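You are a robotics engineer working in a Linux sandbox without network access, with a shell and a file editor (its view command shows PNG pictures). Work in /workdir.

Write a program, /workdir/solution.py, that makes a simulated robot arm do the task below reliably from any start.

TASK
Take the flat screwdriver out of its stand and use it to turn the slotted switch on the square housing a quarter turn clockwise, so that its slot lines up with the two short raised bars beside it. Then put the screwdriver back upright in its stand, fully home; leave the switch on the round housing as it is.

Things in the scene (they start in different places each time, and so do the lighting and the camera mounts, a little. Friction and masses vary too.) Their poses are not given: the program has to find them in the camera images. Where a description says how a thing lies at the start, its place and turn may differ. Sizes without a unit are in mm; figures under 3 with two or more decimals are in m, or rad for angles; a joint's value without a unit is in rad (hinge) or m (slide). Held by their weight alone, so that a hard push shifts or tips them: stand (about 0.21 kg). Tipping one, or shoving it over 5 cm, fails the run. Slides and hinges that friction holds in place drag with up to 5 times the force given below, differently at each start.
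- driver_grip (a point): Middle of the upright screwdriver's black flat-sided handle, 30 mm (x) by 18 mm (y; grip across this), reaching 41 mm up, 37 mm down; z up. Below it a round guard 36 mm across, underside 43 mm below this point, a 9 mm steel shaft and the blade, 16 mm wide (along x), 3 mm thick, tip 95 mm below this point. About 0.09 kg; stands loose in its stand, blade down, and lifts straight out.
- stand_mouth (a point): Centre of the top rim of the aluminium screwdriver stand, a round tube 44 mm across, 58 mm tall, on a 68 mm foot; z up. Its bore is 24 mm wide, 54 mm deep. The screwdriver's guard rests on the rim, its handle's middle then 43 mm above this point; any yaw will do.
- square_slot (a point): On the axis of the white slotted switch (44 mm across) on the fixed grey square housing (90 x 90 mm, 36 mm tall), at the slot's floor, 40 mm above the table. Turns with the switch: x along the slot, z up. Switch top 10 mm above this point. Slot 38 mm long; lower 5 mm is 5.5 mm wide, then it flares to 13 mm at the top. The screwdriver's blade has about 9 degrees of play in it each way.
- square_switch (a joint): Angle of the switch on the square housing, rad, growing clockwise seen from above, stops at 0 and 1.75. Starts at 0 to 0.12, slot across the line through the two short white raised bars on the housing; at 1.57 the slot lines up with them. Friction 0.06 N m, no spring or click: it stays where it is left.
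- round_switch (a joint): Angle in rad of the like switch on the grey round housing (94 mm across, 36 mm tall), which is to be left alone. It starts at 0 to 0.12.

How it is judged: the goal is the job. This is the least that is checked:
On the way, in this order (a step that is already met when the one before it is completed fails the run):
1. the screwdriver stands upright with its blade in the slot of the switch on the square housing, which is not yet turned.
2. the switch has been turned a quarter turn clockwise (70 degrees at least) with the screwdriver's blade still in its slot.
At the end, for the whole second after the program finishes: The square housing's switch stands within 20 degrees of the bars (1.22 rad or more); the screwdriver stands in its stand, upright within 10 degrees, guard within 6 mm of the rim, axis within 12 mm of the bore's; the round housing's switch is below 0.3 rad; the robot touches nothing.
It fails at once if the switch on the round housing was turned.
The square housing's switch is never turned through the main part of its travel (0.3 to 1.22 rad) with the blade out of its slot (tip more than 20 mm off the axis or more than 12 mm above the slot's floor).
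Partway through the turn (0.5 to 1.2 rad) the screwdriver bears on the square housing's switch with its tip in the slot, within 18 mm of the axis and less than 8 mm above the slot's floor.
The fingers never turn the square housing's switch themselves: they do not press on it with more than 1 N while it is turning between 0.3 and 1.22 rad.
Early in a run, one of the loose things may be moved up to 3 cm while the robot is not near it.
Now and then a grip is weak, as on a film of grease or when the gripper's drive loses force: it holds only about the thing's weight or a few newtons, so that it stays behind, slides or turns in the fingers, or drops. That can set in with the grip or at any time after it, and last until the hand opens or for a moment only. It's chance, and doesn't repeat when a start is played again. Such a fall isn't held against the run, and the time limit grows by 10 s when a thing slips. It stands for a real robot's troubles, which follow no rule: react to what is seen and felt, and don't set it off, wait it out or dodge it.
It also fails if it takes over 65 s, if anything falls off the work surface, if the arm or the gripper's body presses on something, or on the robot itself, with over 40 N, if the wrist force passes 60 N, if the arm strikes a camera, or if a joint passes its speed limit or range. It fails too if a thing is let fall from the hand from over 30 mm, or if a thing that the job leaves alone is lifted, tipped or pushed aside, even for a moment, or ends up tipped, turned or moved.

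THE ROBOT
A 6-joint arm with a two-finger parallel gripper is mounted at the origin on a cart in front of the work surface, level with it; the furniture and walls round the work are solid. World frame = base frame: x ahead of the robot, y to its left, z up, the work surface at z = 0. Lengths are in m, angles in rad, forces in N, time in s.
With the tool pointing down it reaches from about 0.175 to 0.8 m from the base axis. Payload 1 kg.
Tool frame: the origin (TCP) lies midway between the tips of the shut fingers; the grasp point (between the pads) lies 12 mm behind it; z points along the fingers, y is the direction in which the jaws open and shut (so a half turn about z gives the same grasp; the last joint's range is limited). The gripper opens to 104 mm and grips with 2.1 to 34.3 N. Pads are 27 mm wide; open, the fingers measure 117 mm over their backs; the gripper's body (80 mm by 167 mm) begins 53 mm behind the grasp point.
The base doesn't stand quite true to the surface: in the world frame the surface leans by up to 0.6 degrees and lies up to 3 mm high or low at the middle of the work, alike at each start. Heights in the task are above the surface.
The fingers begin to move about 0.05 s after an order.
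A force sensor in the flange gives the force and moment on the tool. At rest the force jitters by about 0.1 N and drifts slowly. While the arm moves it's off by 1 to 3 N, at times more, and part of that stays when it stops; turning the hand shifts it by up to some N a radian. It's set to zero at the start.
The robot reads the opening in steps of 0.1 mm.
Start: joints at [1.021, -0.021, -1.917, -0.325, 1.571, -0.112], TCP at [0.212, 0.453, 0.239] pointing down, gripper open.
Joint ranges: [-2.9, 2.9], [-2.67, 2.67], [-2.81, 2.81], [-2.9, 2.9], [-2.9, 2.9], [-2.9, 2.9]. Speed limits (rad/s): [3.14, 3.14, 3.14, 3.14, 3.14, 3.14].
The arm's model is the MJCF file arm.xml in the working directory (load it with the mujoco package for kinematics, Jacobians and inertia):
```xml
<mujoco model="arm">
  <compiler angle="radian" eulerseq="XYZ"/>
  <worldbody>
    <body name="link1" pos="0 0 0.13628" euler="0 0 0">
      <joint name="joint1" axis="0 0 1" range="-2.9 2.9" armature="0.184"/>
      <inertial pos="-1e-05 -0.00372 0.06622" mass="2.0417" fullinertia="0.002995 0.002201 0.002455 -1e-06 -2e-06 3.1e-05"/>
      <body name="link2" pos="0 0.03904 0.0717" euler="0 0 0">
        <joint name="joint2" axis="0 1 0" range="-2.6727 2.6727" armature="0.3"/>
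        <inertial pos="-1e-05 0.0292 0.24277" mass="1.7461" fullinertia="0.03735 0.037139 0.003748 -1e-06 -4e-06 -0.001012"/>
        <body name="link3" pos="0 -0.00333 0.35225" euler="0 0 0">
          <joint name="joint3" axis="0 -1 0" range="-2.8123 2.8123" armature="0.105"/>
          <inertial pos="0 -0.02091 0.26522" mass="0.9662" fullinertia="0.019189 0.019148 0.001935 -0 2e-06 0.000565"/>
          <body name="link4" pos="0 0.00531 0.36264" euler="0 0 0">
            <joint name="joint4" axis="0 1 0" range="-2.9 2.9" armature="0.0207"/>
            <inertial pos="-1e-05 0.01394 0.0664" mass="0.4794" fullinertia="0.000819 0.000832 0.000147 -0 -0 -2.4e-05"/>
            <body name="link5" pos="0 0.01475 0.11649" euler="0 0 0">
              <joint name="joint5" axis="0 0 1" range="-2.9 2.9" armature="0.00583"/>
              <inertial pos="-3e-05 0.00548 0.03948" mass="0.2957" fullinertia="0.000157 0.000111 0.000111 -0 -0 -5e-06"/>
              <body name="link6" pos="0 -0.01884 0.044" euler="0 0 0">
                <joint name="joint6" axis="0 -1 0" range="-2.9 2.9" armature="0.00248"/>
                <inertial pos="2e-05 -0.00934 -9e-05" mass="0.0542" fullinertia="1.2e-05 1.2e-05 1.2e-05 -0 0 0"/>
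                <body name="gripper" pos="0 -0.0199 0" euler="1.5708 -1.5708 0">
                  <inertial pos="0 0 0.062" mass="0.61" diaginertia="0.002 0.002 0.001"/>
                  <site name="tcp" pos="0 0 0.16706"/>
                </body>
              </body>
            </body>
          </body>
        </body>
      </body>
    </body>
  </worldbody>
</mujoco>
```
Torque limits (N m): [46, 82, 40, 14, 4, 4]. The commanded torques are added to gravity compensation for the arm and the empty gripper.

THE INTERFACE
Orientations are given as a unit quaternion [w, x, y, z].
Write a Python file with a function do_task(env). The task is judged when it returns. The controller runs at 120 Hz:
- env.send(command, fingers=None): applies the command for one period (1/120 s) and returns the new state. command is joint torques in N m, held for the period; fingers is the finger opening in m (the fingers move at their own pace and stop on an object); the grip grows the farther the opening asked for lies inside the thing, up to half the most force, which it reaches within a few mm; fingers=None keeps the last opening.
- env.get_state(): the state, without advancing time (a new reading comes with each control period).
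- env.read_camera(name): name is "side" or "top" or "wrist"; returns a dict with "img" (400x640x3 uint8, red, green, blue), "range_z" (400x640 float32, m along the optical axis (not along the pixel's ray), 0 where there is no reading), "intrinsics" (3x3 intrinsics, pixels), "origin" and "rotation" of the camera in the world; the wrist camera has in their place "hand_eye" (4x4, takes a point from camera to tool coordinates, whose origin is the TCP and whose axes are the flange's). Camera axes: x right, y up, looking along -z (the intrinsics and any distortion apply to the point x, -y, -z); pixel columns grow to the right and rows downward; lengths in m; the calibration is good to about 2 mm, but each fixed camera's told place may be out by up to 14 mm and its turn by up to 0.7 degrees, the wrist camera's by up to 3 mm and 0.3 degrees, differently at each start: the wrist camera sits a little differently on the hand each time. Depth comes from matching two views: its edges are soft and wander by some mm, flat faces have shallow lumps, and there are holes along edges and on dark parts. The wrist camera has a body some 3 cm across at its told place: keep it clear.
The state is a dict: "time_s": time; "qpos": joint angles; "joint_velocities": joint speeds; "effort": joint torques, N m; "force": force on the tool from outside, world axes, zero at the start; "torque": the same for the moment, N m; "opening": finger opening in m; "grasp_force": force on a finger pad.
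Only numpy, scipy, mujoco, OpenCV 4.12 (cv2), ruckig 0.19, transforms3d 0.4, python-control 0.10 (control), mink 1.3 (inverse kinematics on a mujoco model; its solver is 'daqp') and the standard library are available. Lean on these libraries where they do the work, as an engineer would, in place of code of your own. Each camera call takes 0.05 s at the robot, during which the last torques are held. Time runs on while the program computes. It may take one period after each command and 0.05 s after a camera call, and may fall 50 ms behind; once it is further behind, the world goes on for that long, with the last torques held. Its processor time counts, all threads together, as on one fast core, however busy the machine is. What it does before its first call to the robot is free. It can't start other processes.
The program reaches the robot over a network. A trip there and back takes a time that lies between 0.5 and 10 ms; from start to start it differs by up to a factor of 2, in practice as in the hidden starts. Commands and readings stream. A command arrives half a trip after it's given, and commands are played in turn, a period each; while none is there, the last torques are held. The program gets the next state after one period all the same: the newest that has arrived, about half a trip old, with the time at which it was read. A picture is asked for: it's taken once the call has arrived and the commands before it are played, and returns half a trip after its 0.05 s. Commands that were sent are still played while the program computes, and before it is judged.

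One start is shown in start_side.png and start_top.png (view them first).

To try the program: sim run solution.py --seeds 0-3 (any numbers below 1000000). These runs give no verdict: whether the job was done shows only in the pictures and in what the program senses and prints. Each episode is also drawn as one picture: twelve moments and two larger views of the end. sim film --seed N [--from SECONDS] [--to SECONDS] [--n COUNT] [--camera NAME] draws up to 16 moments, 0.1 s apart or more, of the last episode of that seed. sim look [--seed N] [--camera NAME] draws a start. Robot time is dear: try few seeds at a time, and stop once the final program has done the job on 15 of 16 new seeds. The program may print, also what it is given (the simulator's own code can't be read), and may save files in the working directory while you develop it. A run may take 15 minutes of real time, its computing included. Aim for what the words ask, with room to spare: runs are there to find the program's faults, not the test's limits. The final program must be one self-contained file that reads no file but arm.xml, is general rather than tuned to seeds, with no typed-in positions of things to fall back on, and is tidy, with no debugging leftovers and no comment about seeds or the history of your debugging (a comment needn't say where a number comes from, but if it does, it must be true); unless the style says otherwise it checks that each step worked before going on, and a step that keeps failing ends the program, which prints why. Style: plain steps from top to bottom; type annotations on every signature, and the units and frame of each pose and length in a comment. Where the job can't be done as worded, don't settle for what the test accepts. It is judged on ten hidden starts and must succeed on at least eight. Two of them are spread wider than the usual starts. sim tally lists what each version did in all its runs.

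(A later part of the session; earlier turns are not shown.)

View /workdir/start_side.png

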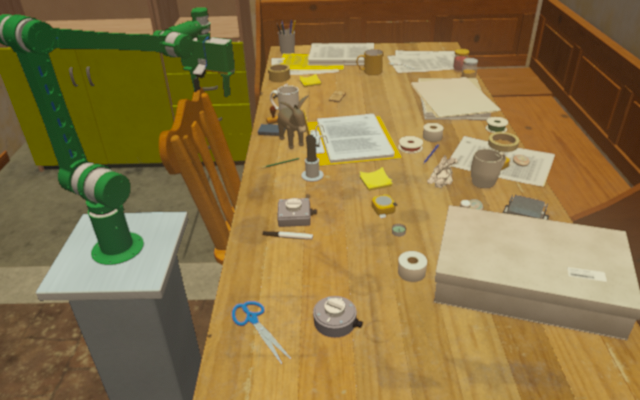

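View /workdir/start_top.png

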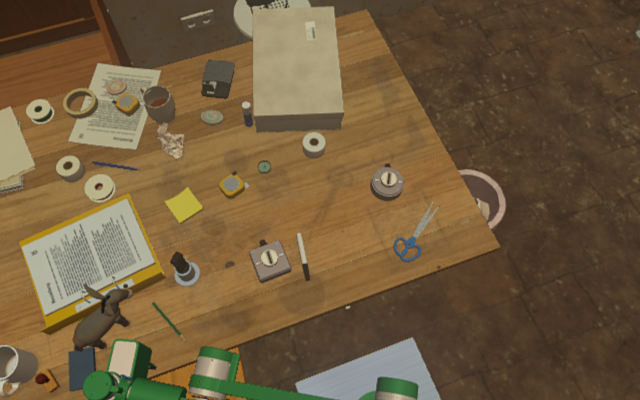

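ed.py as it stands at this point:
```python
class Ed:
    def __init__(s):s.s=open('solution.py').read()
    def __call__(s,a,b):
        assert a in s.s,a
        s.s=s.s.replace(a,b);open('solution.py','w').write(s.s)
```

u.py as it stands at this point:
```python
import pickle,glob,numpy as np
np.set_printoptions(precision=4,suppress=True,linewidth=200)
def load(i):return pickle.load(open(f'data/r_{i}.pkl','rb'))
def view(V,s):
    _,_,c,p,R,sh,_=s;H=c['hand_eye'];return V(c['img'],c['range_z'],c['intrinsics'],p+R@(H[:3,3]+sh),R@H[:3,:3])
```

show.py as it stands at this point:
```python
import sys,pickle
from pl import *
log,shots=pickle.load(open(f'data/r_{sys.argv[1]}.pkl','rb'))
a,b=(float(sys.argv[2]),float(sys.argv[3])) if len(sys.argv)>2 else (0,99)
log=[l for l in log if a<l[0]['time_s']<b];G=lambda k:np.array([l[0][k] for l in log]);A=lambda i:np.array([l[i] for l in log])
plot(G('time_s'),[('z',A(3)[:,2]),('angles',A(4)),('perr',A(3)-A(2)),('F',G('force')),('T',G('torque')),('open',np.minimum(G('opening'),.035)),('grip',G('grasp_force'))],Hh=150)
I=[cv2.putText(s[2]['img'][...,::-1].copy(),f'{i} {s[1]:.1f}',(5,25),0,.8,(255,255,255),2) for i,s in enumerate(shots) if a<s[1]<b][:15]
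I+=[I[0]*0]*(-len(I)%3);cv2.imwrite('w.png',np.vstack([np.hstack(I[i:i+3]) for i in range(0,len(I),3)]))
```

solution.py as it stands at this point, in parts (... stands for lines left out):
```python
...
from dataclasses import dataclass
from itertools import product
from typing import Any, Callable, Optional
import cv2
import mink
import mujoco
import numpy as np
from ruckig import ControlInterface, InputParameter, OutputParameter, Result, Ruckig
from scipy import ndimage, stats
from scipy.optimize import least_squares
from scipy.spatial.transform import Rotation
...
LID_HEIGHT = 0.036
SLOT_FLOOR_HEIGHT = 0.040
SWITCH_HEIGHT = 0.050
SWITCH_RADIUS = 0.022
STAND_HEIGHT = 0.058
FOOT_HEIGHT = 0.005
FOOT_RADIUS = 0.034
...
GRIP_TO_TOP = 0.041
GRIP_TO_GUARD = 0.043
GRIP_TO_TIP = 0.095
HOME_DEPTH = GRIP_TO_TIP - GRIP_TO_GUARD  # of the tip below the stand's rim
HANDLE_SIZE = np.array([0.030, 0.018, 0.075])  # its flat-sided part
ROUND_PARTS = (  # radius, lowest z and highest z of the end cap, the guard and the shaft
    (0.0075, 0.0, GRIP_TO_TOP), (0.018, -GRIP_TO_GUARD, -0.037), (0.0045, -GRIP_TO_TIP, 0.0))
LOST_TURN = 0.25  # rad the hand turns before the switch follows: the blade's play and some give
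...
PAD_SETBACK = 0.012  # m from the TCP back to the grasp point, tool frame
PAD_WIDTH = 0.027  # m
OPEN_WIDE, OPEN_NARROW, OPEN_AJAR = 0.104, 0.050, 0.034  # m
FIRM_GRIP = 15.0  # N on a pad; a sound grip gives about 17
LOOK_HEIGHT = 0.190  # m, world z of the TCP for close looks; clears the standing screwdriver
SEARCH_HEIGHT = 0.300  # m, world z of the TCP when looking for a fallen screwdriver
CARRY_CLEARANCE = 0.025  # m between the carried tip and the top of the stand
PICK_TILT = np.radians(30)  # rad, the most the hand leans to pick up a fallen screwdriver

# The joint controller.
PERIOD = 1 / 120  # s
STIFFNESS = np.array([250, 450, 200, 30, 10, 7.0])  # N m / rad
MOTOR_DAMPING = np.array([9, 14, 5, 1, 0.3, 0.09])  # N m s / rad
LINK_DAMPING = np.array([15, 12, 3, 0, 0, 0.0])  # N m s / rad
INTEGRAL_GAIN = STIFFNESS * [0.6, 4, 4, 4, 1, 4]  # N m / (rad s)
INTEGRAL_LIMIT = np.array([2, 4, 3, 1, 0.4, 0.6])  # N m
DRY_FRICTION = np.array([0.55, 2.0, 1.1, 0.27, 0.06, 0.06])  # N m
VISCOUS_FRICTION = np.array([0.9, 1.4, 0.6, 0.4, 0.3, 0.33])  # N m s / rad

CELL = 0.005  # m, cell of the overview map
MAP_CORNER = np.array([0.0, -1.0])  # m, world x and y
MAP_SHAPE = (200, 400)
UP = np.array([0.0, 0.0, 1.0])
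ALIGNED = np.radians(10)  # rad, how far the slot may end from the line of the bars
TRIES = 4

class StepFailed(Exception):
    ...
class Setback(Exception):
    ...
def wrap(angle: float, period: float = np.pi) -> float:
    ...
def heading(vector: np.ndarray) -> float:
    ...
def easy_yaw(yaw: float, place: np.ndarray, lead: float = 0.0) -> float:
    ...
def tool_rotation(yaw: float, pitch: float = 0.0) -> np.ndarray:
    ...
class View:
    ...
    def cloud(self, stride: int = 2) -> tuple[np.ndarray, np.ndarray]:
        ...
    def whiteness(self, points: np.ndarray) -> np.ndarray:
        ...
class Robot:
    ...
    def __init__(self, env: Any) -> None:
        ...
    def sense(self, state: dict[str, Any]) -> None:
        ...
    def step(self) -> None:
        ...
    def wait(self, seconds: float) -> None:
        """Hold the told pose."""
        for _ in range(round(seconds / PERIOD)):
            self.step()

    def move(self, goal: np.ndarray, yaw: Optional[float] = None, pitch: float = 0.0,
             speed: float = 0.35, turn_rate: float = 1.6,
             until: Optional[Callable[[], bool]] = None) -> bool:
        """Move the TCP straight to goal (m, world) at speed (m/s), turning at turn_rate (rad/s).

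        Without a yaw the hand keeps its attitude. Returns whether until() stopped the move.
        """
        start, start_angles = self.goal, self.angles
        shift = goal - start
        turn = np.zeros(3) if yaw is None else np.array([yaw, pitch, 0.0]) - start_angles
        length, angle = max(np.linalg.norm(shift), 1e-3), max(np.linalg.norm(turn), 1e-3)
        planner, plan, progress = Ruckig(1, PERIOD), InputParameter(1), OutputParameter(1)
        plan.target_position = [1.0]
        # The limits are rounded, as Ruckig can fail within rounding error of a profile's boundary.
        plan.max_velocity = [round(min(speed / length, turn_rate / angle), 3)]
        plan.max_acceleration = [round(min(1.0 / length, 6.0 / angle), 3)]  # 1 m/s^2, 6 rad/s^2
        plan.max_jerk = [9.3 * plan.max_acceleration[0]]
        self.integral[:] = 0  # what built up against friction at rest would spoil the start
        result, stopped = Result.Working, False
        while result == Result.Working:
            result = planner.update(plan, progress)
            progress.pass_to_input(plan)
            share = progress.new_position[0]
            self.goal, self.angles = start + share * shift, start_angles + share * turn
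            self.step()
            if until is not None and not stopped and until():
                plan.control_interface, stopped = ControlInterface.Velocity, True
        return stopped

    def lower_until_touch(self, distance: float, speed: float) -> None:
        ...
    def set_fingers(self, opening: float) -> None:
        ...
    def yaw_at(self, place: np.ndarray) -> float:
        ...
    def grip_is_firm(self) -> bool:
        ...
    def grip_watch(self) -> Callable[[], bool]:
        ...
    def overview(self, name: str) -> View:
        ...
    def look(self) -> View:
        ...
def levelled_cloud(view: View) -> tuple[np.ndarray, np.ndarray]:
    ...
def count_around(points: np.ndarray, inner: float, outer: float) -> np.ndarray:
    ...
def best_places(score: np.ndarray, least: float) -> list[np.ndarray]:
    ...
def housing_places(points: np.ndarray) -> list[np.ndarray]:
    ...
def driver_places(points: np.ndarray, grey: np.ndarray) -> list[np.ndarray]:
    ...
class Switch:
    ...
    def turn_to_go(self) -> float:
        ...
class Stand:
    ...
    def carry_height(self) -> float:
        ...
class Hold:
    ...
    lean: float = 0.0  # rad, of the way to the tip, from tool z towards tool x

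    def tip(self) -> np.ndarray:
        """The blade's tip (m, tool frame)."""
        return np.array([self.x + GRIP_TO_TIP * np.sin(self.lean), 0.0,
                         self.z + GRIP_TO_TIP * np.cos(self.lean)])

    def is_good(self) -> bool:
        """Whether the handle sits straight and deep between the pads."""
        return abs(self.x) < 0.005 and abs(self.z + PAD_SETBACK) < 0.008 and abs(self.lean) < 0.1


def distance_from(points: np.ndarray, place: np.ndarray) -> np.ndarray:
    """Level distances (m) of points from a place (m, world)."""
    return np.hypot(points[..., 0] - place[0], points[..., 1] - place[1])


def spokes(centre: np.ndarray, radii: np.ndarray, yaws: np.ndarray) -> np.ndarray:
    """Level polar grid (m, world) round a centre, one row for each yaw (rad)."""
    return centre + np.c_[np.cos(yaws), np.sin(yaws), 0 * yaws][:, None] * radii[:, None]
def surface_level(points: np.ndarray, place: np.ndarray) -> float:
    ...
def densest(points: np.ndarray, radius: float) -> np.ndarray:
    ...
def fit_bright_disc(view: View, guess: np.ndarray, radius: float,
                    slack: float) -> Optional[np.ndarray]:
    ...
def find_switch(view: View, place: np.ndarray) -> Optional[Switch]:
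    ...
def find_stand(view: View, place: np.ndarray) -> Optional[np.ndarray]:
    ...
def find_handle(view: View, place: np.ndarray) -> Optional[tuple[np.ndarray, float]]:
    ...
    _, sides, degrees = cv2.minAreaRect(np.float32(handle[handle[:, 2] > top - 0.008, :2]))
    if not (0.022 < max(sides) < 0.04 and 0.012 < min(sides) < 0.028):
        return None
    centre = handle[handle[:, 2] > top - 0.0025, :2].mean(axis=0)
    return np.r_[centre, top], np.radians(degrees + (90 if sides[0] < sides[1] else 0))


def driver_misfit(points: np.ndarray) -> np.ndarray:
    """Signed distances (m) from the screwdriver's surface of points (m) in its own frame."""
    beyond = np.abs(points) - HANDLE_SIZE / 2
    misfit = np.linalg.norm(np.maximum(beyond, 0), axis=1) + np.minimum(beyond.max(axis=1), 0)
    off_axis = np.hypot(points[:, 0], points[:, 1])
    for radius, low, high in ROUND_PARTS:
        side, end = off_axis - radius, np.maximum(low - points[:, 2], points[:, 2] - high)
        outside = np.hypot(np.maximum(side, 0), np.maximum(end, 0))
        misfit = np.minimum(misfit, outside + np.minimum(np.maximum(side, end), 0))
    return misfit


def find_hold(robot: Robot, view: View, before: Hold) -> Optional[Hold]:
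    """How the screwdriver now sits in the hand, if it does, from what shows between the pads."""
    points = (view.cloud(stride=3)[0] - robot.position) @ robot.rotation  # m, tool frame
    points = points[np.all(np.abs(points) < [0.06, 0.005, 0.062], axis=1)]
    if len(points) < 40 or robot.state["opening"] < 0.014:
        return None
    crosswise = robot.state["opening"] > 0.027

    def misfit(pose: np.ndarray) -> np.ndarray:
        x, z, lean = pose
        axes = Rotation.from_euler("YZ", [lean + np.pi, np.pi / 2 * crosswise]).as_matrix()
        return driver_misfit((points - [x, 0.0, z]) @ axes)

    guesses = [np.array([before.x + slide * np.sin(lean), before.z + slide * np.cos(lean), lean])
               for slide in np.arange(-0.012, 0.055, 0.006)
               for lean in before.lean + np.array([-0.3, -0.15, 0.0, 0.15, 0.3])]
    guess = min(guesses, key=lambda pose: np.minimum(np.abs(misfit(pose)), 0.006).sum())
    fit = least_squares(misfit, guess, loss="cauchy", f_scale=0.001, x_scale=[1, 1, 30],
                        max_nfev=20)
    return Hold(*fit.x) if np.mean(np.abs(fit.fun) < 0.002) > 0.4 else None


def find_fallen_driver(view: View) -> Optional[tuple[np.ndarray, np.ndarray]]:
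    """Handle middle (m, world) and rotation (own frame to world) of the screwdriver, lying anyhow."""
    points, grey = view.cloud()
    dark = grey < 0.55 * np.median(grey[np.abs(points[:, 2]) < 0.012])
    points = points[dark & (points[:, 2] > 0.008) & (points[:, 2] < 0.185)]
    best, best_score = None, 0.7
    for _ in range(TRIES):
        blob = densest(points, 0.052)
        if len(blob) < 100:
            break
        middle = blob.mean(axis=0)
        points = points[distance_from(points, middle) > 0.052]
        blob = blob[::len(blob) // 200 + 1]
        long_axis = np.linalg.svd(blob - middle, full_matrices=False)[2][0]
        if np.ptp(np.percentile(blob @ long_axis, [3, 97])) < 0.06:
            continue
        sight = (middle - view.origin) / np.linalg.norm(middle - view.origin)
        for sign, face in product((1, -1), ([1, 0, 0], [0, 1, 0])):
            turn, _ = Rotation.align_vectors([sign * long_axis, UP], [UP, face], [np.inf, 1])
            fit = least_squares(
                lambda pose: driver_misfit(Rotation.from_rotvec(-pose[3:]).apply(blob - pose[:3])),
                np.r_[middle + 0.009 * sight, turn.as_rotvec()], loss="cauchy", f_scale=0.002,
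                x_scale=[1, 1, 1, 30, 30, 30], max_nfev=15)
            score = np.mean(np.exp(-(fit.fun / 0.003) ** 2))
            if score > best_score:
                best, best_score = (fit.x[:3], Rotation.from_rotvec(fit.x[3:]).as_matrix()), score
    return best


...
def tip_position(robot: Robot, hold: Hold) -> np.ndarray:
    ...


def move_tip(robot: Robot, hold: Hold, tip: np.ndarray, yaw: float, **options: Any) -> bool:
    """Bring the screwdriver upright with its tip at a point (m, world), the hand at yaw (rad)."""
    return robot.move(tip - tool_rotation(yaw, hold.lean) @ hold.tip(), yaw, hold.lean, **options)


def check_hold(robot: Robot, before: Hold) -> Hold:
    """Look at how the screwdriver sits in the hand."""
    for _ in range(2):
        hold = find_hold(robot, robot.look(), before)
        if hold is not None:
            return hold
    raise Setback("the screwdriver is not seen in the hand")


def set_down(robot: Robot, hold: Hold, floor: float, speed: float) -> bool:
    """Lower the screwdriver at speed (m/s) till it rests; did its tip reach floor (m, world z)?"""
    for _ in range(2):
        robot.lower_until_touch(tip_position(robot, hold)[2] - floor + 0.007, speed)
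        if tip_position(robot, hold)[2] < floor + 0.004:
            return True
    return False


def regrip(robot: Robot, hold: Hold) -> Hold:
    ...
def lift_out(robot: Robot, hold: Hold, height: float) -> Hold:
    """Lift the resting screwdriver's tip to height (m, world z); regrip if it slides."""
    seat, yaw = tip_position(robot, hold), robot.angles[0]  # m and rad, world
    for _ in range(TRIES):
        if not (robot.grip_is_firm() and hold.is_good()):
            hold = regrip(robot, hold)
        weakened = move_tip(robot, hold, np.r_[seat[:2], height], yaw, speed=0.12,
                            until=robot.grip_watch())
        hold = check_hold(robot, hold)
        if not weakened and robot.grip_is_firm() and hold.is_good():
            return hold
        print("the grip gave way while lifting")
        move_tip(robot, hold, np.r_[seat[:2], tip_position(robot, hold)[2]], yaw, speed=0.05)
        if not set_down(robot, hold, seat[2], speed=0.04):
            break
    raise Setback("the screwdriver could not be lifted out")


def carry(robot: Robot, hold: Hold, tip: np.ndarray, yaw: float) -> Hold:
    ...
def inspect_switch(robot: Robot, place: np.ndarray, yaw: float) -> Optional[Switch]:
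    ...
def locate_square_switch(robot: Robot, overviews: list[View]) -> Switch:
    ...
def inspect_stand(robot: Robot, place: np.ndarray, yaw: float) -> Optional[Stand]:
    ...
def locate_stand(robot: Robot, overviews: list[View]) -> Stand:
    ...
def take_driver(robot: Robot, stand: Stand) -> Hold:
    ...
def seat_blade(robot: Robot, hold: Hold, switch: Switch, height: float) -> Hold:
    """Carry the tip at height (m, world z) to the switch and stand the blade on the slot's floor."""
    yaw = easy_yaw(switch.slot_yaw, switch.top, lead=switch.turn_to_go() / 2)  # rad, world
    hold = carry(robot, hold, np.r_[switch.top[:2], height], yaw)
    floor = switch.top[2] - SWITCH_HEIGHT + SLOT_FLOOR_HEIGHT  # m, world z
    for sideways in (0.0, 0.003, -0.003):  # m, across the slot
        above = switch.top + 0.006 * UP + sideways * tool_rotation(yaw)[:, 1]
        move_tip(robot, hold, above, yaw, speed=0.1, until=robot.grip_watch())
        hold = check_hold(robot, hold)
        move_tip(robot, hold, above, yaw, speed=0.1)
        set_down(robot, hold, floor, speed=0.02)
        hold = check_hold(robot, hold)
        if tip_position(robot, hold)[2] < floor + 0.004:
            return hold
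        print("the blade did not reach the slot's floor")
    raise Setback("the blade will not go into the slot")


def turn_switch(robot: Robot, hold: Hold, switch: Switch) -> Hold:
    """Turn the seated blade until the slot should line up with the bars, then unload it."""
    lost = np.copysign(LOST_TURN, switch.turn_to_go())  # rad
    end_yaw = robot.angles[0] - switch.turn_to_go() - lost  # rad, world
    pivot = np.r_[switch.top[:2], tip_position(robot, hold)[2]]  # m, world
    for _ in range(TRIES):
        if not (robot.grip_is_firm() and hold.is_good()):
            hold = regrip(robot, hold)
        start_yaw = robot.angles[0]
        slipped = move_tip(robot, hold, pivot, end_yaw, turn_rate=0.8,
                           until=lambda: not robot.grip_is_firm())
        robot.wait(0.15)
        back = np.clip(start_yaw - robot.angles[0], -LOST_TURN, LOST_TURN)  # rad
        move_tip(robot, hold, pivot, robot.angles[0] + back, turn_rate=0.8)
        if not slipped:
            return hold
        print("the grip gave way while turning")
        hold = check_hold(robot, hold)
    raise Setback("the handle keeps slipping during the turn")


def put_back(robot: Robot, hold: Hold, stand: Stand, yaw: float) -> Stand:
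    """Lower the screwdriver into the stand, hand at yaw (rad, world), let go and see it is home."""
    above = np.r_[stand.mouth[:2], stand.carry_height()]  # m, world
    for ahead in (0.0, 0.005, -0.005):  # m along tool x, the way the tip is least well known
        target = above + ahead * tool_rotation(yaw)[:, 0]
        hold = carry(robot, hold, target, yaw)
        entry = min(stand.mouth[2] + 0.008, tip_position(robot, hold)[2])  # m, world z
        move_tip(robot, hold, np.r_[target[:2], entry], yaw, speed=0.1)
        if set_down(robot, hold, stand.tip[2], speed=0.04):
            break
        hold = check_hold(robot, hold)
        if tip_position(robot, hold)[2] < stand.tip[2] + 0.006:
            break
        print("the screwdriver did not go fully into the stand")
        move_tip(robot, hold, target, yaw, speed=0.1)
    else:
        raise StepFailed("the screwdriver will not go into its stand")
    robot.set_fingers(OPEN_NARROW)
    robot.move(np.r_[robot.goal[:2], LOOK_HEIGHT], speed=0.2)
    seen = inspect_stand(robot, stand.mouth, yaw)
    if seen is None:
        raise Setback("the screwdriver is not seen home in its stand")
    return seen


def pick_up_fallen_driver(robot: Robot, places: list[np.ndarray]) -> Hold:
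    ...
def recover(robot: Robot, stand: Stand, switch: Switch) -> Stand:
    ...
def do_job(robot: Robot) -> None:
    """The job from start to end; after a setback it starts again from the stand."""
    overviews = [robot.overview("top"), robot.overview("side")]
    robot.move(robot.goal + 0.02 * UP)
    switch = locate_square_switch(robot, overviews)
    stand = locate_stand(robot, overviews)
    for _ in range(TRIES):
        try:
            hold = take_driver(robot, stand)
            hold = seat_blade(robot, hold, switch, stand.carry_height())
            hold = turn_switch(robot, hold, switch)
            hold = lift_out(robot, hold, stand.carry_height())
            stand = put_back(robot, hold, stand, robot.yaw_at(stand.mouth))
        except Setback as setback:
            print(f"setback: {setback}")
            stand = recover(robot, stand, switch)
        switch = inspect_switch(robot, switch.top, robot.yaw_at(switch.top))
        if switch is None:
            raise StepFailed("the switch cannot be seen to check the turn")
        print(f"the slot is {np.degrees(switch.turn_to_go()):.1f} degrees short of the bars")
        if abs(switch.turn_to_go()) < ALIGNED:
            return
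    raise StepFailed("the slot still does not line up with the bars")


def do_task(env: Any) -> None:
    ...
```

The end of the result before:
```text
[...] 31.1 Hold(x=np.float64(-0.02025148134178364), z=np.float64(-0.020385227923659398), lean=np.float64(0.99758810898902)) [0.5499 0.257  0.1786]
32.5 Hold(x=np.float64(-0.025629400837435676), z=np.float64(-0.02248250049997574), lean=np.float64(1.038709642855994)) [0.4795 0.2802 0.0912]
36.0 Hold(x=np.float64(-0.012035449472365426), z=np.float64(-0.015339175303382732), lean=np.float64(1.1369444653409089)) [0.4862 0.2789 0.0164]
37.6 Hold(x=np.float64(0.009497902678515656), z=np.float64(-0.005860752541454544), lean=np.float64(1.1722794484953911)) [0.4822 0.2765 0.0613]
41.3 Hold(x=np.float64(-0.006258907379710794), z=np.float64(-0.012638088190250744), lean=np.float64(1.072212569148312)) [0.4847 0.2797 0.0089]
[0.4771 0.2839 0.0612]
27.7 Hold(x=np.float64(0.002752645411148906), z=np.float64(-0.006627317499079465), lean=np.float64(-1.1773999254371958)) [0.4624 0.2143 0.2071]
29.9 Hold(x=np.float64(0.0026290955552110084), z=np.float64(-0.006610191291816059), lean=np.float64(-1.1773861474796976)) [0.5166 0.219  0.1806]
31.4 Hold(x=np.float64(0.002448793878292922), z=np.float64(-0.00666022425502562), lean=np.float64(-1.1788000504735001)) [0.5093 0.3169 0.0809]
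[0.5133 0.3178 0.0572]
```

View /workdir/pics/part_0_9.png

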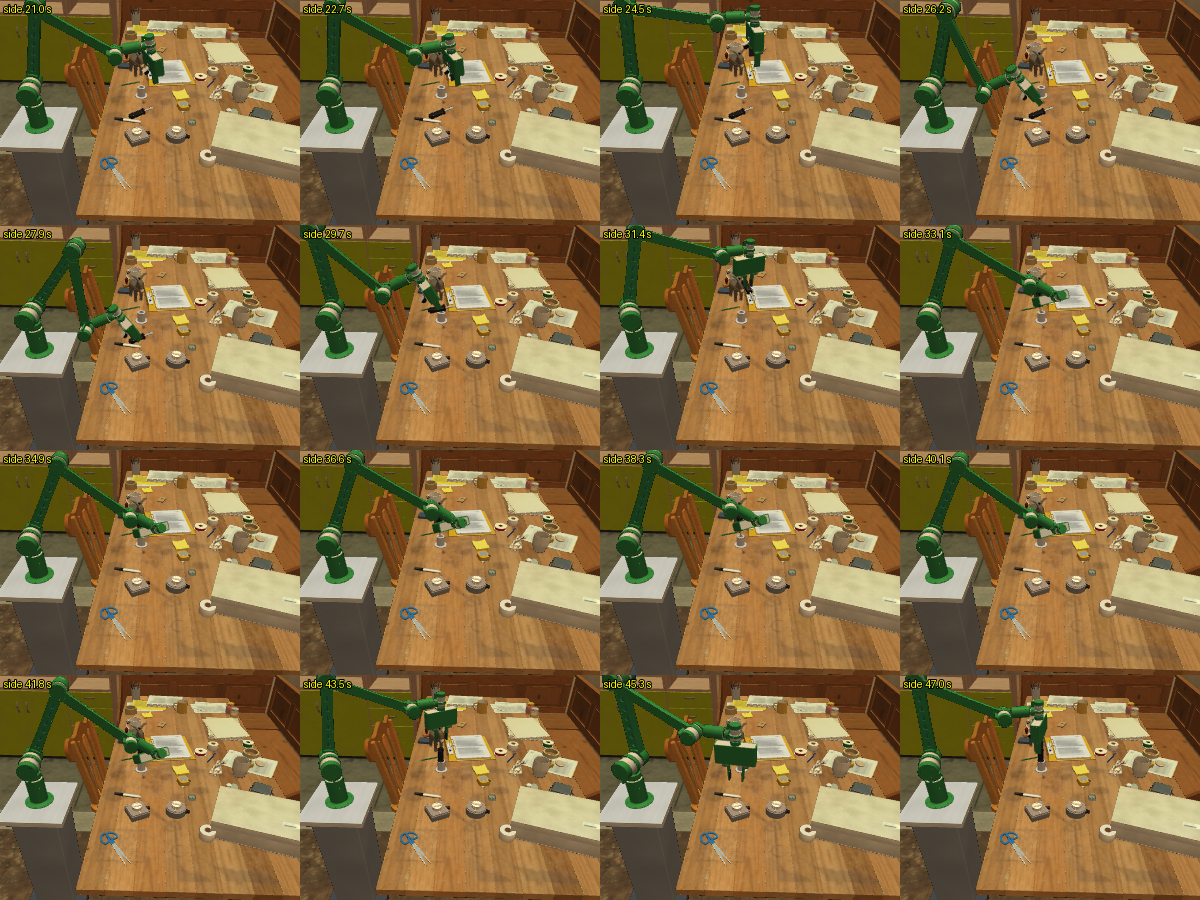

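```bash
cd /workdir; python - <<'E'
from ed import Ed;rep=Ed()
s=rep.s
rep(s[s.index("    guesses = [np.array([before.x"):s.index("    return Hold(*fit.x)")],'''    # The handle's ends are easily missed, so the search along it is repeated once its side fits.
    x, z, lean = before.x, before.z, before.lean
    for slides, swings in ((np.arange(-0.012, 0.055, 0.006), np.linspace(-0.3, 0.3, 5)),
                           (np.arange(-0.05, 0.05, 0.002), [0.0])):
        guesses = [[x + slide * np.sin(lean + swing), z + slide * np.cos(lean + swing), lean + swing]
                   for slide, swing in product(slides, swings)]
        guess = min(guesses, key=lambda pose: np.minimum(np.abs(misfit(pose)), 0.006).sum())
        fit = least_squares(misfit, guess, loss="cauchy", f_scale=0.001, x_scale=[1, 1, 30],
                            max_nfev=15)
        x, z, lean = fit.x
''')
rep("return Hold(*fit.x) if","return Hold(x, z, lean) if")
rep("[0.06, 0.005, 0.062]","[0.1, 0.005, 0.062]")
# governor
rep("CELL = 0.005","JOINT_SPEED = 2.0  # rad/s, above which a move is slowed down\n\nCELL = 0.005")
rep("N m s / rad\n\nJOINT_SPEED","N m s / rad\nJOINT_SPEED")
rep('''            self.step()
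            if until is not None and not''','''            self.step()
            headroom = JOINT_SPEED / max(np.abs(self.speed).max(), 1.0)
            planner.delta_time = min(PERIOD, planner.delta_time * headroom ** 0.3)
            if until is not None and not''')
rep("        length, angle = max(np.linalg.norm(shift), 1e-3), max(np.linalg.norm(turn), 1e-3)\n","        length = max(np.linalg.norm(shift), 1e-3)  # m\n        angle = max(np.linalg.norm(turn * [1, 1.5, 1.5]), 1e-3)  # rad; tilts swing the whole arm\n")
# lifting: go on after a brief weakness if the hold is still good
s=rep.s
rep(s[s.index("    for _ in range(TRIES):\n        if not (robot.grip_is_firm() and hold.is_good()):\n            hold = regrip(robot, hold)\n        weakened"):s.index('    raise Setback("the screwdriver could not be lifted')],'''    if not is_secure(robot, hold):
        hold = regrip(robot, hold)
    for _ in range(TRIES):
        move_tip(robot, hold, np.r_[seat[:2], height], yaw, speed=0.12, until=robot.grip_watch())
        hold = check_hold(robot, hold)
        reached = tip_position(robot, hold)[2]  # m, world z
        if not is_secure(robot, hold):
            print("the grip gave way while lifting")
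            move_tip(robot, hold, np.r_[seat[:2], reached], yaw, speed=0.05)
            if not set_down(robot, hold, seat[2], speed=0.04):
                break
            hold = regrip(robot, hold)
        elif reached > height - 0.008:
            return hold
''')
rep("        if not (robot.grip_is_firm() and hold.is_good()):","        if not is_secure(robot, hold):")
s=rep.s
rep(s[s.index("\n    def is_good("):s.index("\n\ndef distance_from")],"")
rep("def check_hold(",'''def is_secure(robot: Robot, hold: Hold) -> bool:
    """Whether the handle sits firmly, straight and deep between the pads."""
    in_place = abs(hold.x) < 0.005 and abs(hold.z + PAD_SETBACK) < 0.008 and abs(hold.lean) < 0.1
    return in_place and robot.grip_is_firm()


def check_hold(''')
rep("        if tip_position(robot, hold)[2] < floor + 0.004:\n            return True","        if tip_position(robot, hold)[2] < floor + SEATED:\n            return True")
rep("< floor + 0.004:","< floor + SEATED:")
rep("ALIGNED = ","SEATED = 0.004  # m, how far above its seat a resting tip may be measured\nALIGNED = ")
rep("        if tip_position(robot, hold)[2] < stand.tip[2] + 0.006:\n","        if tip_position(robot, hold)[2] < stand.tip[2] + 2 * SEATED:  # it settles when let go\n")
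# do not inspect the switch unless the blade has been in it
rep('''        try:
            hold = take_driver(robot, stand)
            hold = seat_blade(robot, hold, switch, stand.carry_height())
''','''        seated = False
        try:
            hold = take_driver(robot, stand)
            hold = seat_blade(robot, hold, switch, stand.carry_height())
            seated = True
''')
rep("            stand = recover(robot, stand, switch)\n","            stand = recover(robot, stand, switch)\n        if not seated:\n            continue\n")
E
python - <<'E'
from u import *
import solution as S,types,time
for i in('04135','64784'):
  log,sh=load(i);h=None
  for s in sh[2:]:
    if not .025<s[6]<.032 and not(27<s[1]<32 and s[6]<.03):continue
    r=types.SimpleNamespace(position=s[3],rotation=s[4],state=dict(opening=s[6]));v=view(S.View,s);t=time.time()
    h=S.find_hold(r,v,h) if h else (S.find_hold(r,v,S.Hold(0,0,1.1)) if i=='04135' else S.find_hold(r,v,S.Hold(0,0,-1.1)));print(round(s[1],1),h,h and S.tip_position(r,h),round(time.time()-t,3))
E
```

```text
29.4 Hold(x=np.float64(-0.01186035230841729), z=np.float64(-0.01553268056728347), lean=np.float64(0.9783261034179376)) [0.5374 0.1371 0.1886] 0.042
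31.1 Hold(x=np.float64(-0.011167525876938924), z=np.float64(-0.014950458846382263), lean=np.float64(0.9930980452941601)) [0.5544 0.2494 0.1729] 0.031
32.5 Hold(x=np.float64(0.01035290316203598), z=np.float64(-0.004748830814043922), lean=np.float64(1.1330648696940167)) [0.4868 0.2676 0.0525] 0.031
36.0 Hold(x=np.float64(-0.004354698211755553), z=np.float64(-0.011698844246094922), lean=np.float64(1.131409115561467)) [0.4863 0.2788 0.0078] 0.036
37.6 Hold(x=np.float64(0.010062986858892732), z=np.float64(-0.005337114243229335), lean=np.float64(1.1541728617579847)) [0.4812 0.2782 0.0605] 0.026
41.3 Hold(x=np.float64(-0.004522328095373295), z=np.float64(-0.012094148794514661), lean=np.float64(1.1562117719135834)) [0.4889 0.2725 0.0076] 0.04
27.7 Hold(x=np.float64(0.0027526454870596003), z=np.float64(-0.006627317441623288), lean=np.float64(-1.1773999219388)) [0.4624 0.2143 0.2071] 0.02
29.9 Hold(x=np.float64(0.002629093025599187), z=np.float64(-0.00661019105866465), lean=np.float64(-1.177386130580739)) [0.5166 0.219  0.1806] 0.017
31.4 Hold(x=np.float64(0.002448791847608984), z=np.float64(-0.006660223587189199), lean=np.float64(-1.178800052473058)) [0.5093 0.3169 0.0809] 0.018
```

```bash
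cd /workdir; python - <<'E'
from u import *
import solution as S,matplotlib.pyplot as P
f,a=P.subplots(2,3,figsize=(18,10));a=a.ravel();log,sh=load('04135')
for A,s in zip(a,sh[14:20]):
    X,g=view(S.View,s).cloud(2);X=(X-s[3])@s[4];k=(abs(X[:,1])<.005)&(X[:,2]<.08);A.scatter(X[k,0],-X[k,2],c=g[k],s=3);A.set_aspect(1);A.grid();A.set_title(f'{s[1]} {s[6]}')
P.tight_layout();P.savefig('m.png')
E
```

View /workdir/m.png

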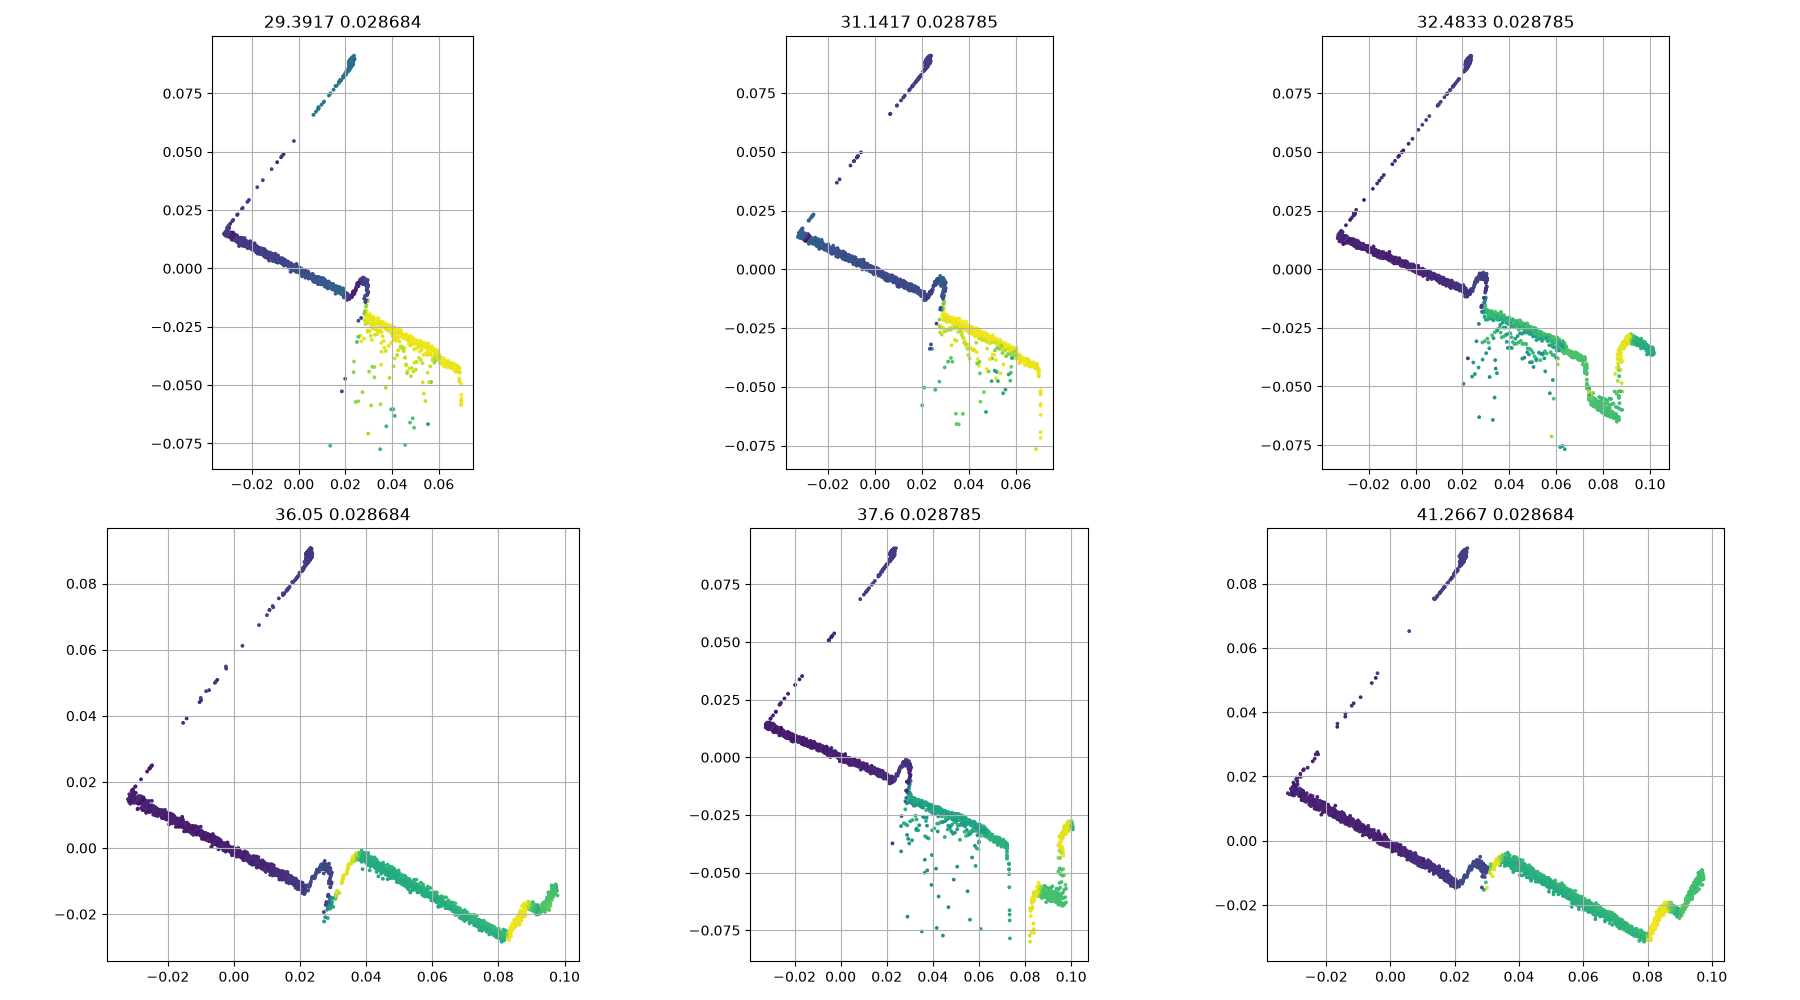

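```bash
cd /workdir; python - <<'E'
from ed import Ed;rep=Ed()
s=rep.s
rep(s[s.index("def driver_misfit("):s.index("def find_fallen_driver")],'''def driver_distance(points: np.ndarray) -> np.ndarray:
    """Signed distances (m) from the screwdriver's surface of points (m) in its own frame."""
    beyond = np.abs(points) - HANDLE_SIZE / 2
    distance = np.linalg.norm(np.maximum(beyond, 0), axis=1) + np.minimum(beyond.max(axis=1), 0)
    off_axis = np.hypot(points[:, 0], points[:, 1])
    for radius, low, high in ROUND_PARTS:
        side, end = off_axis - radius, np.maximum(low - points[:, 2], points[:, 2] - high)
        outside = np.hypot(np.maximum(side, 0), np.maximum(end, 0))
        distance = np.minimum(distance, outside + np.minimum(np.maximum(side, end), 0))
    return distance


def driver_misfit(points: np.ndarray, eye: np.ndarray, middle: np.ndarray,
                  axes: np.ndarray) -> np.ndarray:
    """How badly (m) each point seen from eye fits a screwdriver posed at middle and axes.

    All are in one frame, in m. A point that the screwdriver would hide from the eye fits badly.
    """
    sight = (eye - points) / np.linalg.norm(eye - points, axis=1, keepdims=True)
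    both = np.r_[points, points + 0.008 * sight]
    at_point, in_front = np.split(driver_distance((both - middle) @ axes), 2)
    return at_point + np.copysign(np.minimum(in_front, 0), at_point)


def find_hold(robot: Robot, view: View, before: Hold) -> Optional[Hold]:
    """How the screwdriver now sits in the hand, if it does, from what shows between the pads."""
    eye = (view.origin - robot.position) @ robot.rotation  # m, tool frame
    points = (view.cloud(stride=3)[0] - robot.position) @ robot.rotation  # m, tool frame
    points = points[np.all(np.abs(points) < [0.06, 0.005, 0.062], axis=1)][::3]
    if len(points) < 20 or robot.state["opening"] < 0.014:
        return None
    sides = [1, 0, 2] if robot.state["opening"] > 0.027 else [0, 1, 2]  # which way it is gripped

    def misfit(pose: np.ndarray) -> np.ndarray:
        sine, cosine = np.sin(pose[2]), np.cos(pose[2])
        axes = np.array([[-cosine, 0, -sine], [0, 1, 0], [sine, 0, -cosine]])[:, sides]
        return driver_misfit(points, eye, np.array([pose[0], 0.0, pose[1]]), axes)

    def best_fit(guesses: list[np.ndarray]) -> np.ndarray:
        guess = min(guesses, key=lambda pose: np.minimum(np.abs(misfit(pose)), 0.006).sum())
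        return least_squares(misfit, guess, loss="cauchy", f_scale=0.001, x_scale=[1, 1, 30],
                             max_nfev=15).x

    pose = np.array([before.x, before.z, before.lean])
    pose = best_fit([pose + [0.0, drop, swing] for drop in np.arange(-0.012, 0.055, 0.006)
                     for swing in np.linspace(-0.3, 0.3, 5)])
    # The handle's ends are easily missed, so they are searched for again once its side fits.
    along = np.array([np.sin(pose[2]), np.cos(pose[2]), 0.0])
    pose = best_fit([pose + slide * along for slide in np.linspace(-0.04, 0.04, 41)])
    return Hold(*pose) if np.mean(np.abs(misfit(pose)) < 0.002) > 0.4 else None


''')
rep('''                lambda pose: driver_misfit(Rotation.from_rotvec(-pose[3:]).apply(blob - pose[:3])),
''','''                lambda pose: driver_misfit(blob, view.origin, pose[:3], cv2.Rodrigues(pose[3:])[0]),
''')
E
python - <<'E'
from u import *
import solution as S,types,time
R=lambda s:types.SimpleNamespace(position=s[3],rotation=s[4],state=dict(opening=s[6]))
F=lambda h:h and np.array([h.x,h.z,h.lean])
for i,l,fs in(('04135',1.1,(12,13)),('64784',-1.1,(13,14))):
  log,sh=load(i);h=S.Hold(0,-.005,l)
  for k in fs:
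    t=time.time();p=S.find_fallen_driver(view(S.View,sh[k]));print(p[0],p[1][:,2],p[1][2],round(time.time()-t,2))
  for s in sh[2:]:
    if not .025<s[6]<.032 and not(27<s[1]<32 and s[6]<.03):continue
    t=time.time();h=S.find_hold(R(s),view(S.View,s),h);print(round(s[1],1),F(h),round(time.time()-t,3))
for f in sorted(glob.glob('data/r_*')):
    log,shots=pickle.load(open(f,'rb'));H=np.array([F(S.find_hold(R(s),view(S.View,s),S.Hold())) for s in shots[2:] if .017<s[6]<.019 and not 27<s[1]<32])
    print(f[7:12],H.min(0),H.max(0))
E
```

```text
[0.4634 0.0937 0.0169] [-0.8408 -0.528  -0.1191] [ 0.0369  0.9922 -0.1191] 0.1
[0.4625 0.0934 0.0167] [-0.8611 -0.4985 -0.0995] [-0.0061  0.995  -0.0995] 0.05
29.4 [-0.0147  0.0034  1.0993] 0.023
31.1 [-0.0147  0.0035  1.1239] 0.018
32.5 [-0.0142  0.0037  1.1715] 0.022
36.0 [-0.0125  0.0045  1.11  ] 0.025
37.6 [-0.0143  0.0036  1.1713] 0.02
41.3 [-0.009   0.0062  1.0848] 0.029
[0.5551 0.1911 0.012 ] [ 0.9615 -0.2438 -0.1268] [-0.0329  0.9914 -0.1268] 0.08
[0.5544 0.1891 0.0121] [ 0.9593 -0.2532 -0.1247] [ 0.002   0.9922 -0.1247] 0.08
27.7 [ 0.0027 -0.0066 -1.1776] 0.017
29.9 [ 0.0026 -0.0065 -1.1771] 0.015
31.4 [ 0.0025 -0.0066 -1.1769] 0.015
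04135 [-0.0018 -0.0104 -0.0098] [-0.0008 -0.0065 -0.002 ]
04423 [-0.0013 -0.0123 -0.0186] [-0.001  -0.0121 -0.0117]
14472 [-0.0022 -0.0101 -0.0104] [-0.0017 -0.007   0.0653]
28131 [-0.0009 -0.0119 -0.0231] [-0.0007 -0.0116 -0.0135]
30222 [-0.0013 -0.0119 -0.0113] [-0.0011 -0.0118  0.0002]
51735 [-0.0014 -0.0116 -0.0276] [-0.0012 -0.0113 -0.0172]
56414 [-0.0011 -0.0102 -0.0204] [-0.0009 -0.0099 -0.0099]
57049 [-0.0012 -0.0121 -0.0271] [-0.0009 -0.0119 -0.012 ]
64784 [-0.0008 -0.0114 -0.0124] [-0.0006 -0.0112 -0.0059]
70114 [-0.0005 -0.0095 -0.0142] [-0.0002 -0.005  -0.005 ]
73028 [-0.0014 -0.0107 -0.0171] [-0.0012 -0.0104 -0.0079]
75732 [-0.0012 -0.0114 -0.0233] [-0.001  -0.0113 -0.0097]
```

```bash
cd /workdir; cat > inj_weak.py <<'E'

_w=[None,0.];_c=[0]
_step=Robot.step
def _s(r):
    f=r.fingers
    if f>.025:_w[0]=None
    if _w[0] and r.state['time_s']>_w[1]:r.fingers=_w[0]
    _step(r);r.fingers=f
Robot.step=_s
_ts=turn_switch;_lo=lift_out
def turn_switch(r,h,s):
    if MODE=='a':_w[:]=[.0179,r.state['time_s']+.9]
    return _ts(r,h,s)
def lift_out(r,h,z):
    _c[0]+=1
    if MODE=='a' and _c[0]<3:_w[:]=[.0183,r.state['time_s']+.05]
    if MODE=='b' and _c[0]==2:
        r.set_fingers(.104);r.move(r.goal+.07*UP);r.set_fingers(0.);check_hold(r,h)
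    return _lo(r,h,z)
E
(cat solution.py; echo "MODE='a'"; cat inj_weak.py harness.py) > dev.py; sim run dev.py --seeds 0
(cat solution.py; echo "MODE='b'"; cat inj_weak.py harness.py) > dev.py; sim run dev.py --seeds 12
(cat solution.py; echo WHEN=1; cat inj_drop.py harness.py) > dev.py; sim run dev.py --seeds 13-14
```

```text
seed 0: ran (38.5 s, 0.18 s of it while the program computed)
  peaks (forces smoothed over 0.04 s; joint_speed as a share of its limit): {'wrist_N': 4.53, 'joint_speed': 0.54}
  printed:
    ID 14472
    the grip gave way while lifting
    taking a fresh grip
    the grip gave way while turning
    taking a fresh grip
    the grip gave way while lifting
    taking a fresh grip
    the slot is 1.2 degrees short of the bars
    done: the switch is turned and the screwdriver is home
    grip pct [17.0839 17.1062 17.1254]
seed 0 drawn, picture: /workdir/pics/film_30_0.png
1 run
seed 12: ran (47.13 s, 0.42 s of it while the program computed)
  peaks (forces smoothed over 0.04 s; joint_speed as a share of its limit): {'wrist_N': 5.46, 'joint_speed': 0.66}
  printed:
    ID 29494
    setback: the screwdriver is not seen in the hand
    the slot is -1.7 degrees short of the bars
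    done: the switch is turned and the screwdriver is home
    grip pct [ 0.     17.1224 17.1458]
seed 12 drawn, picture: /workdir/pics/film_31_12.png
1 run
seed 13: ran (59.72 s, 0.69 s of it while the program computed)
  peaks (forces smoothed over 0.04 s; joint_speed as a share of its limit): {'wrist_N': 5.77, 'joint_speed': 0.53}
  printed:
    ID 51163
    INJECTED 17.2417
    setback: the screwdriver is not seen in the hand
    the slot is 1.0 degrees short of the bars
    done: the switch is turned and the screwdriver is home
    grip pct [ 0.     17.084  17.1332]
seed 14: stopped at 75.00 s: out of time (75.0 s, 0.47 s of it while the program computed)
  peaks (forces smoothed over 0.04 s; joint_speed as a share of its limit): {'wrist_N': 10.35, 'joint_speed': 0.53}
  printed:
    Traceback (most recent call last):
      File "/workdir/dev.py", line 920, in do_task
        try:_task(e)
            ~~~~~^^^
      File "/workdir/dev.py", line 877, in do_task
        do_job(robot)
        ~~~~~~^^^^^^^
      File "/workdir/dev.py", line 854, in do_job
        hold = seat_blade(robot, hold, switch, stand.carry_height())
      File "/workdir/dev.py", line 715, in seat_blade
        hold = carry(robot, hold, np.r_[switch.top[:2], height], yaw)
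      File "/workdir/dev.py", line 895, in carry
        return _carry(robot,hold,tip,yaw)
      File "/workdir/dev.py", line 628, in carry
        weakened = move_tip(robot, hold, tip, yaw, speed=0.3, until=robot.grip_watch())
      File "/workdir/dev.py", line 568, in move_tip
        return robot.move(tip - tool_rotation(yaw, hold.lean) @ hold.tip(), yaw, hold.lean, **options)
               ~~~~~~~~~~^^^^^^^^^^^^^^^^^^^^^^^^^^^^^^^^^^^^^^^^^^^^^^^^^^^^^^^^^^^^^^^^^^^^^^^^^^^^^
      File "/workdir/dev.py", line 213, in move
        self.step()
        ~~~~~~~~~^^
      File "/workdir/dev.py", line 181, in step
        self.sense(self.env.send(torque, self.fingers))
                   ~~~~~~~~~~~~~^^^^^^^^^^^^^^^^^^^^^^
      File "/workdir/dev.py", line 910, in send
        s.st=s.e.send(c,f);s.log.append((s.st,f,_R[0].goal,_R[0].position,_R[0].angles,c,_R[0].speed));return s.st
             ~~~~~~~~^^^^^
    Over: ended
    
    During handling of the above exception, another exception occurred:
    
    Traceback (most recent call last):
      File "/workdir/dev.py", line 923, in do_task
        _pk.dump((e.log,e.shots),open(f'data/r_{e.id}.pkl','wb'))
        ~~~~~~~~^^^^^^^^^^^^^^^^^^^^^^^^^^^^^^^^^^^^^^^^^^^^^^^^^
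    OSError: [Errno 27] File too large
    ID 30861
    taking a fresh grip
    the grip gave way while lifting
    taking a fresh grip
    the grip gave way while lifting
    taking a fresh grip
    the grip gave way while lifting
    taking a fresh grip
    setback: the screwdriver could not be lifted out
    INJECTED 38.6333
    setback: the screwdriver is not seen in the hand
    setback: the screwdriver is not seen in the hand
seed 13 drawn, picture: /workdir/pics/film_33_13.png
seed 14 drawn, picture: /workdir/pics/film_33_14.png
2 run
```

```bash
cd /workdir; ls -la data/r_30861.pkl; python - <<'E'
from u import *
import solution as S,types
U=pickle._Unpickler(open('data/r_30861.pkl','rb'))
try:U.load()
except Exception as e:print(e)
log=U.memo[0];sh=[v for v in U.memo.values() if isinstance(v,tuple) and len(v)==7 and isinstance(v[0],str)][:26]
pickle.dump((log,sh),open('data/r_30861.pkl','wb'))
R=lambda s:types.SimpleNamespace(position=s[3],rotation=s[4],state=dict(opening=s[6]))
for s in sh[2:]:
    h=S.find_hold(R(s),view(S.View,s),S.Hold());print(s[1],s[5],s[6],h and np.array([h.x,h.z,h.lean]))
E
python show.py 30861 7 76
```

View /workdir/m.png

```text
-rw-r--r-- 1 agent agent 67108864 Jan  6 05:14 data/r_30861.pkl

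3.0583 [0. 0. 0.] 0.103727 None
4.5083 [0. 0. 0.] 0.103727 None
6.3583 [0. 0. 0.] 0.103727 None
8.7083 [ 0.0028 -0.0021  0.    ] 0.103727 None
9.8833 [ 0.0028 -0.0021  0.    ] 0.049995 [-0.0013  0.0086 -0.1367]
12.45 [ 0.0028 -0.0021  0.    ] 0.033229 [ 0.0006 -0.0116  0.0202]
12.8083 [ 0.0028 -0.0021  0.    ] 0.033229 [ 0.0006 -0.0117  0.0193]
13.875 [ 0.0028 -0.0021  0.    ] 0.033229 [ 0.0005 -0.0117  0.0082]
15.1 [ 0.0028 -0.0021  0.    ] 0.033229 [ 0.0005 -0.0118  0.0196]
18.3333 [ 0.0028 -0.0021  0.    ] 0.033229 [ 0.0005 -0.0118  0.0194]
19.45 [ 0.0028 -0.0021  0.    ] 0.033229 [ 0.0006 -0.0117  0.0141]
20.675 [ 0.0028 -0.0021  0.    ] 0.033229 [ 0.0004 -0.0116  0.0167]
23.8667 [ 0.0028 -0.0021  0.    ] 0.033229 [ 0.0004 -0.0119  0.012 ]
24.9833 [ 0.0028 -0.0021  0.    ] 0.033229 [ 0.0006 -0.0117  0.0156]
26.2 [ 0.0028 -0.0021  0.    ] 0.033229 [ 0.0003 -0.0117  0.0107]
29.45 [ 0.0028 -0.0021  0.    ] 0.033229 [ 0.0005 -0.0116  0.0093]
30.4917 [ 0.0028 -0.0021  0.    ] 0.033229 [ 0.0005 -0.0119  0.0134]
31.5167 [ 0.0028 -0.0021  0.    ] 0.029896 [-0.0002 -0.0111  0.0108]
31.8667 [ 0.0028 -0.0021  0.    ] 0.029896 [-0.0003 -0.0111  0.0094]
33.425 [ 0.0028 -0.0021  0.    ] 0.029896 [-0.0002 -0.0112 -0.0022]
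38.9333 [ 0.0028 -0.0021  0.    ] 0.000505 None
39.2833 [ 0.0028 -0.0021  0.    ] 0.000505 None
39.6333 [ 0.0028 -0.0021  0.    ] 0.000505 None
42.4833 [ 0.0028 -0.0021  0.    ] 0.103727 None
```

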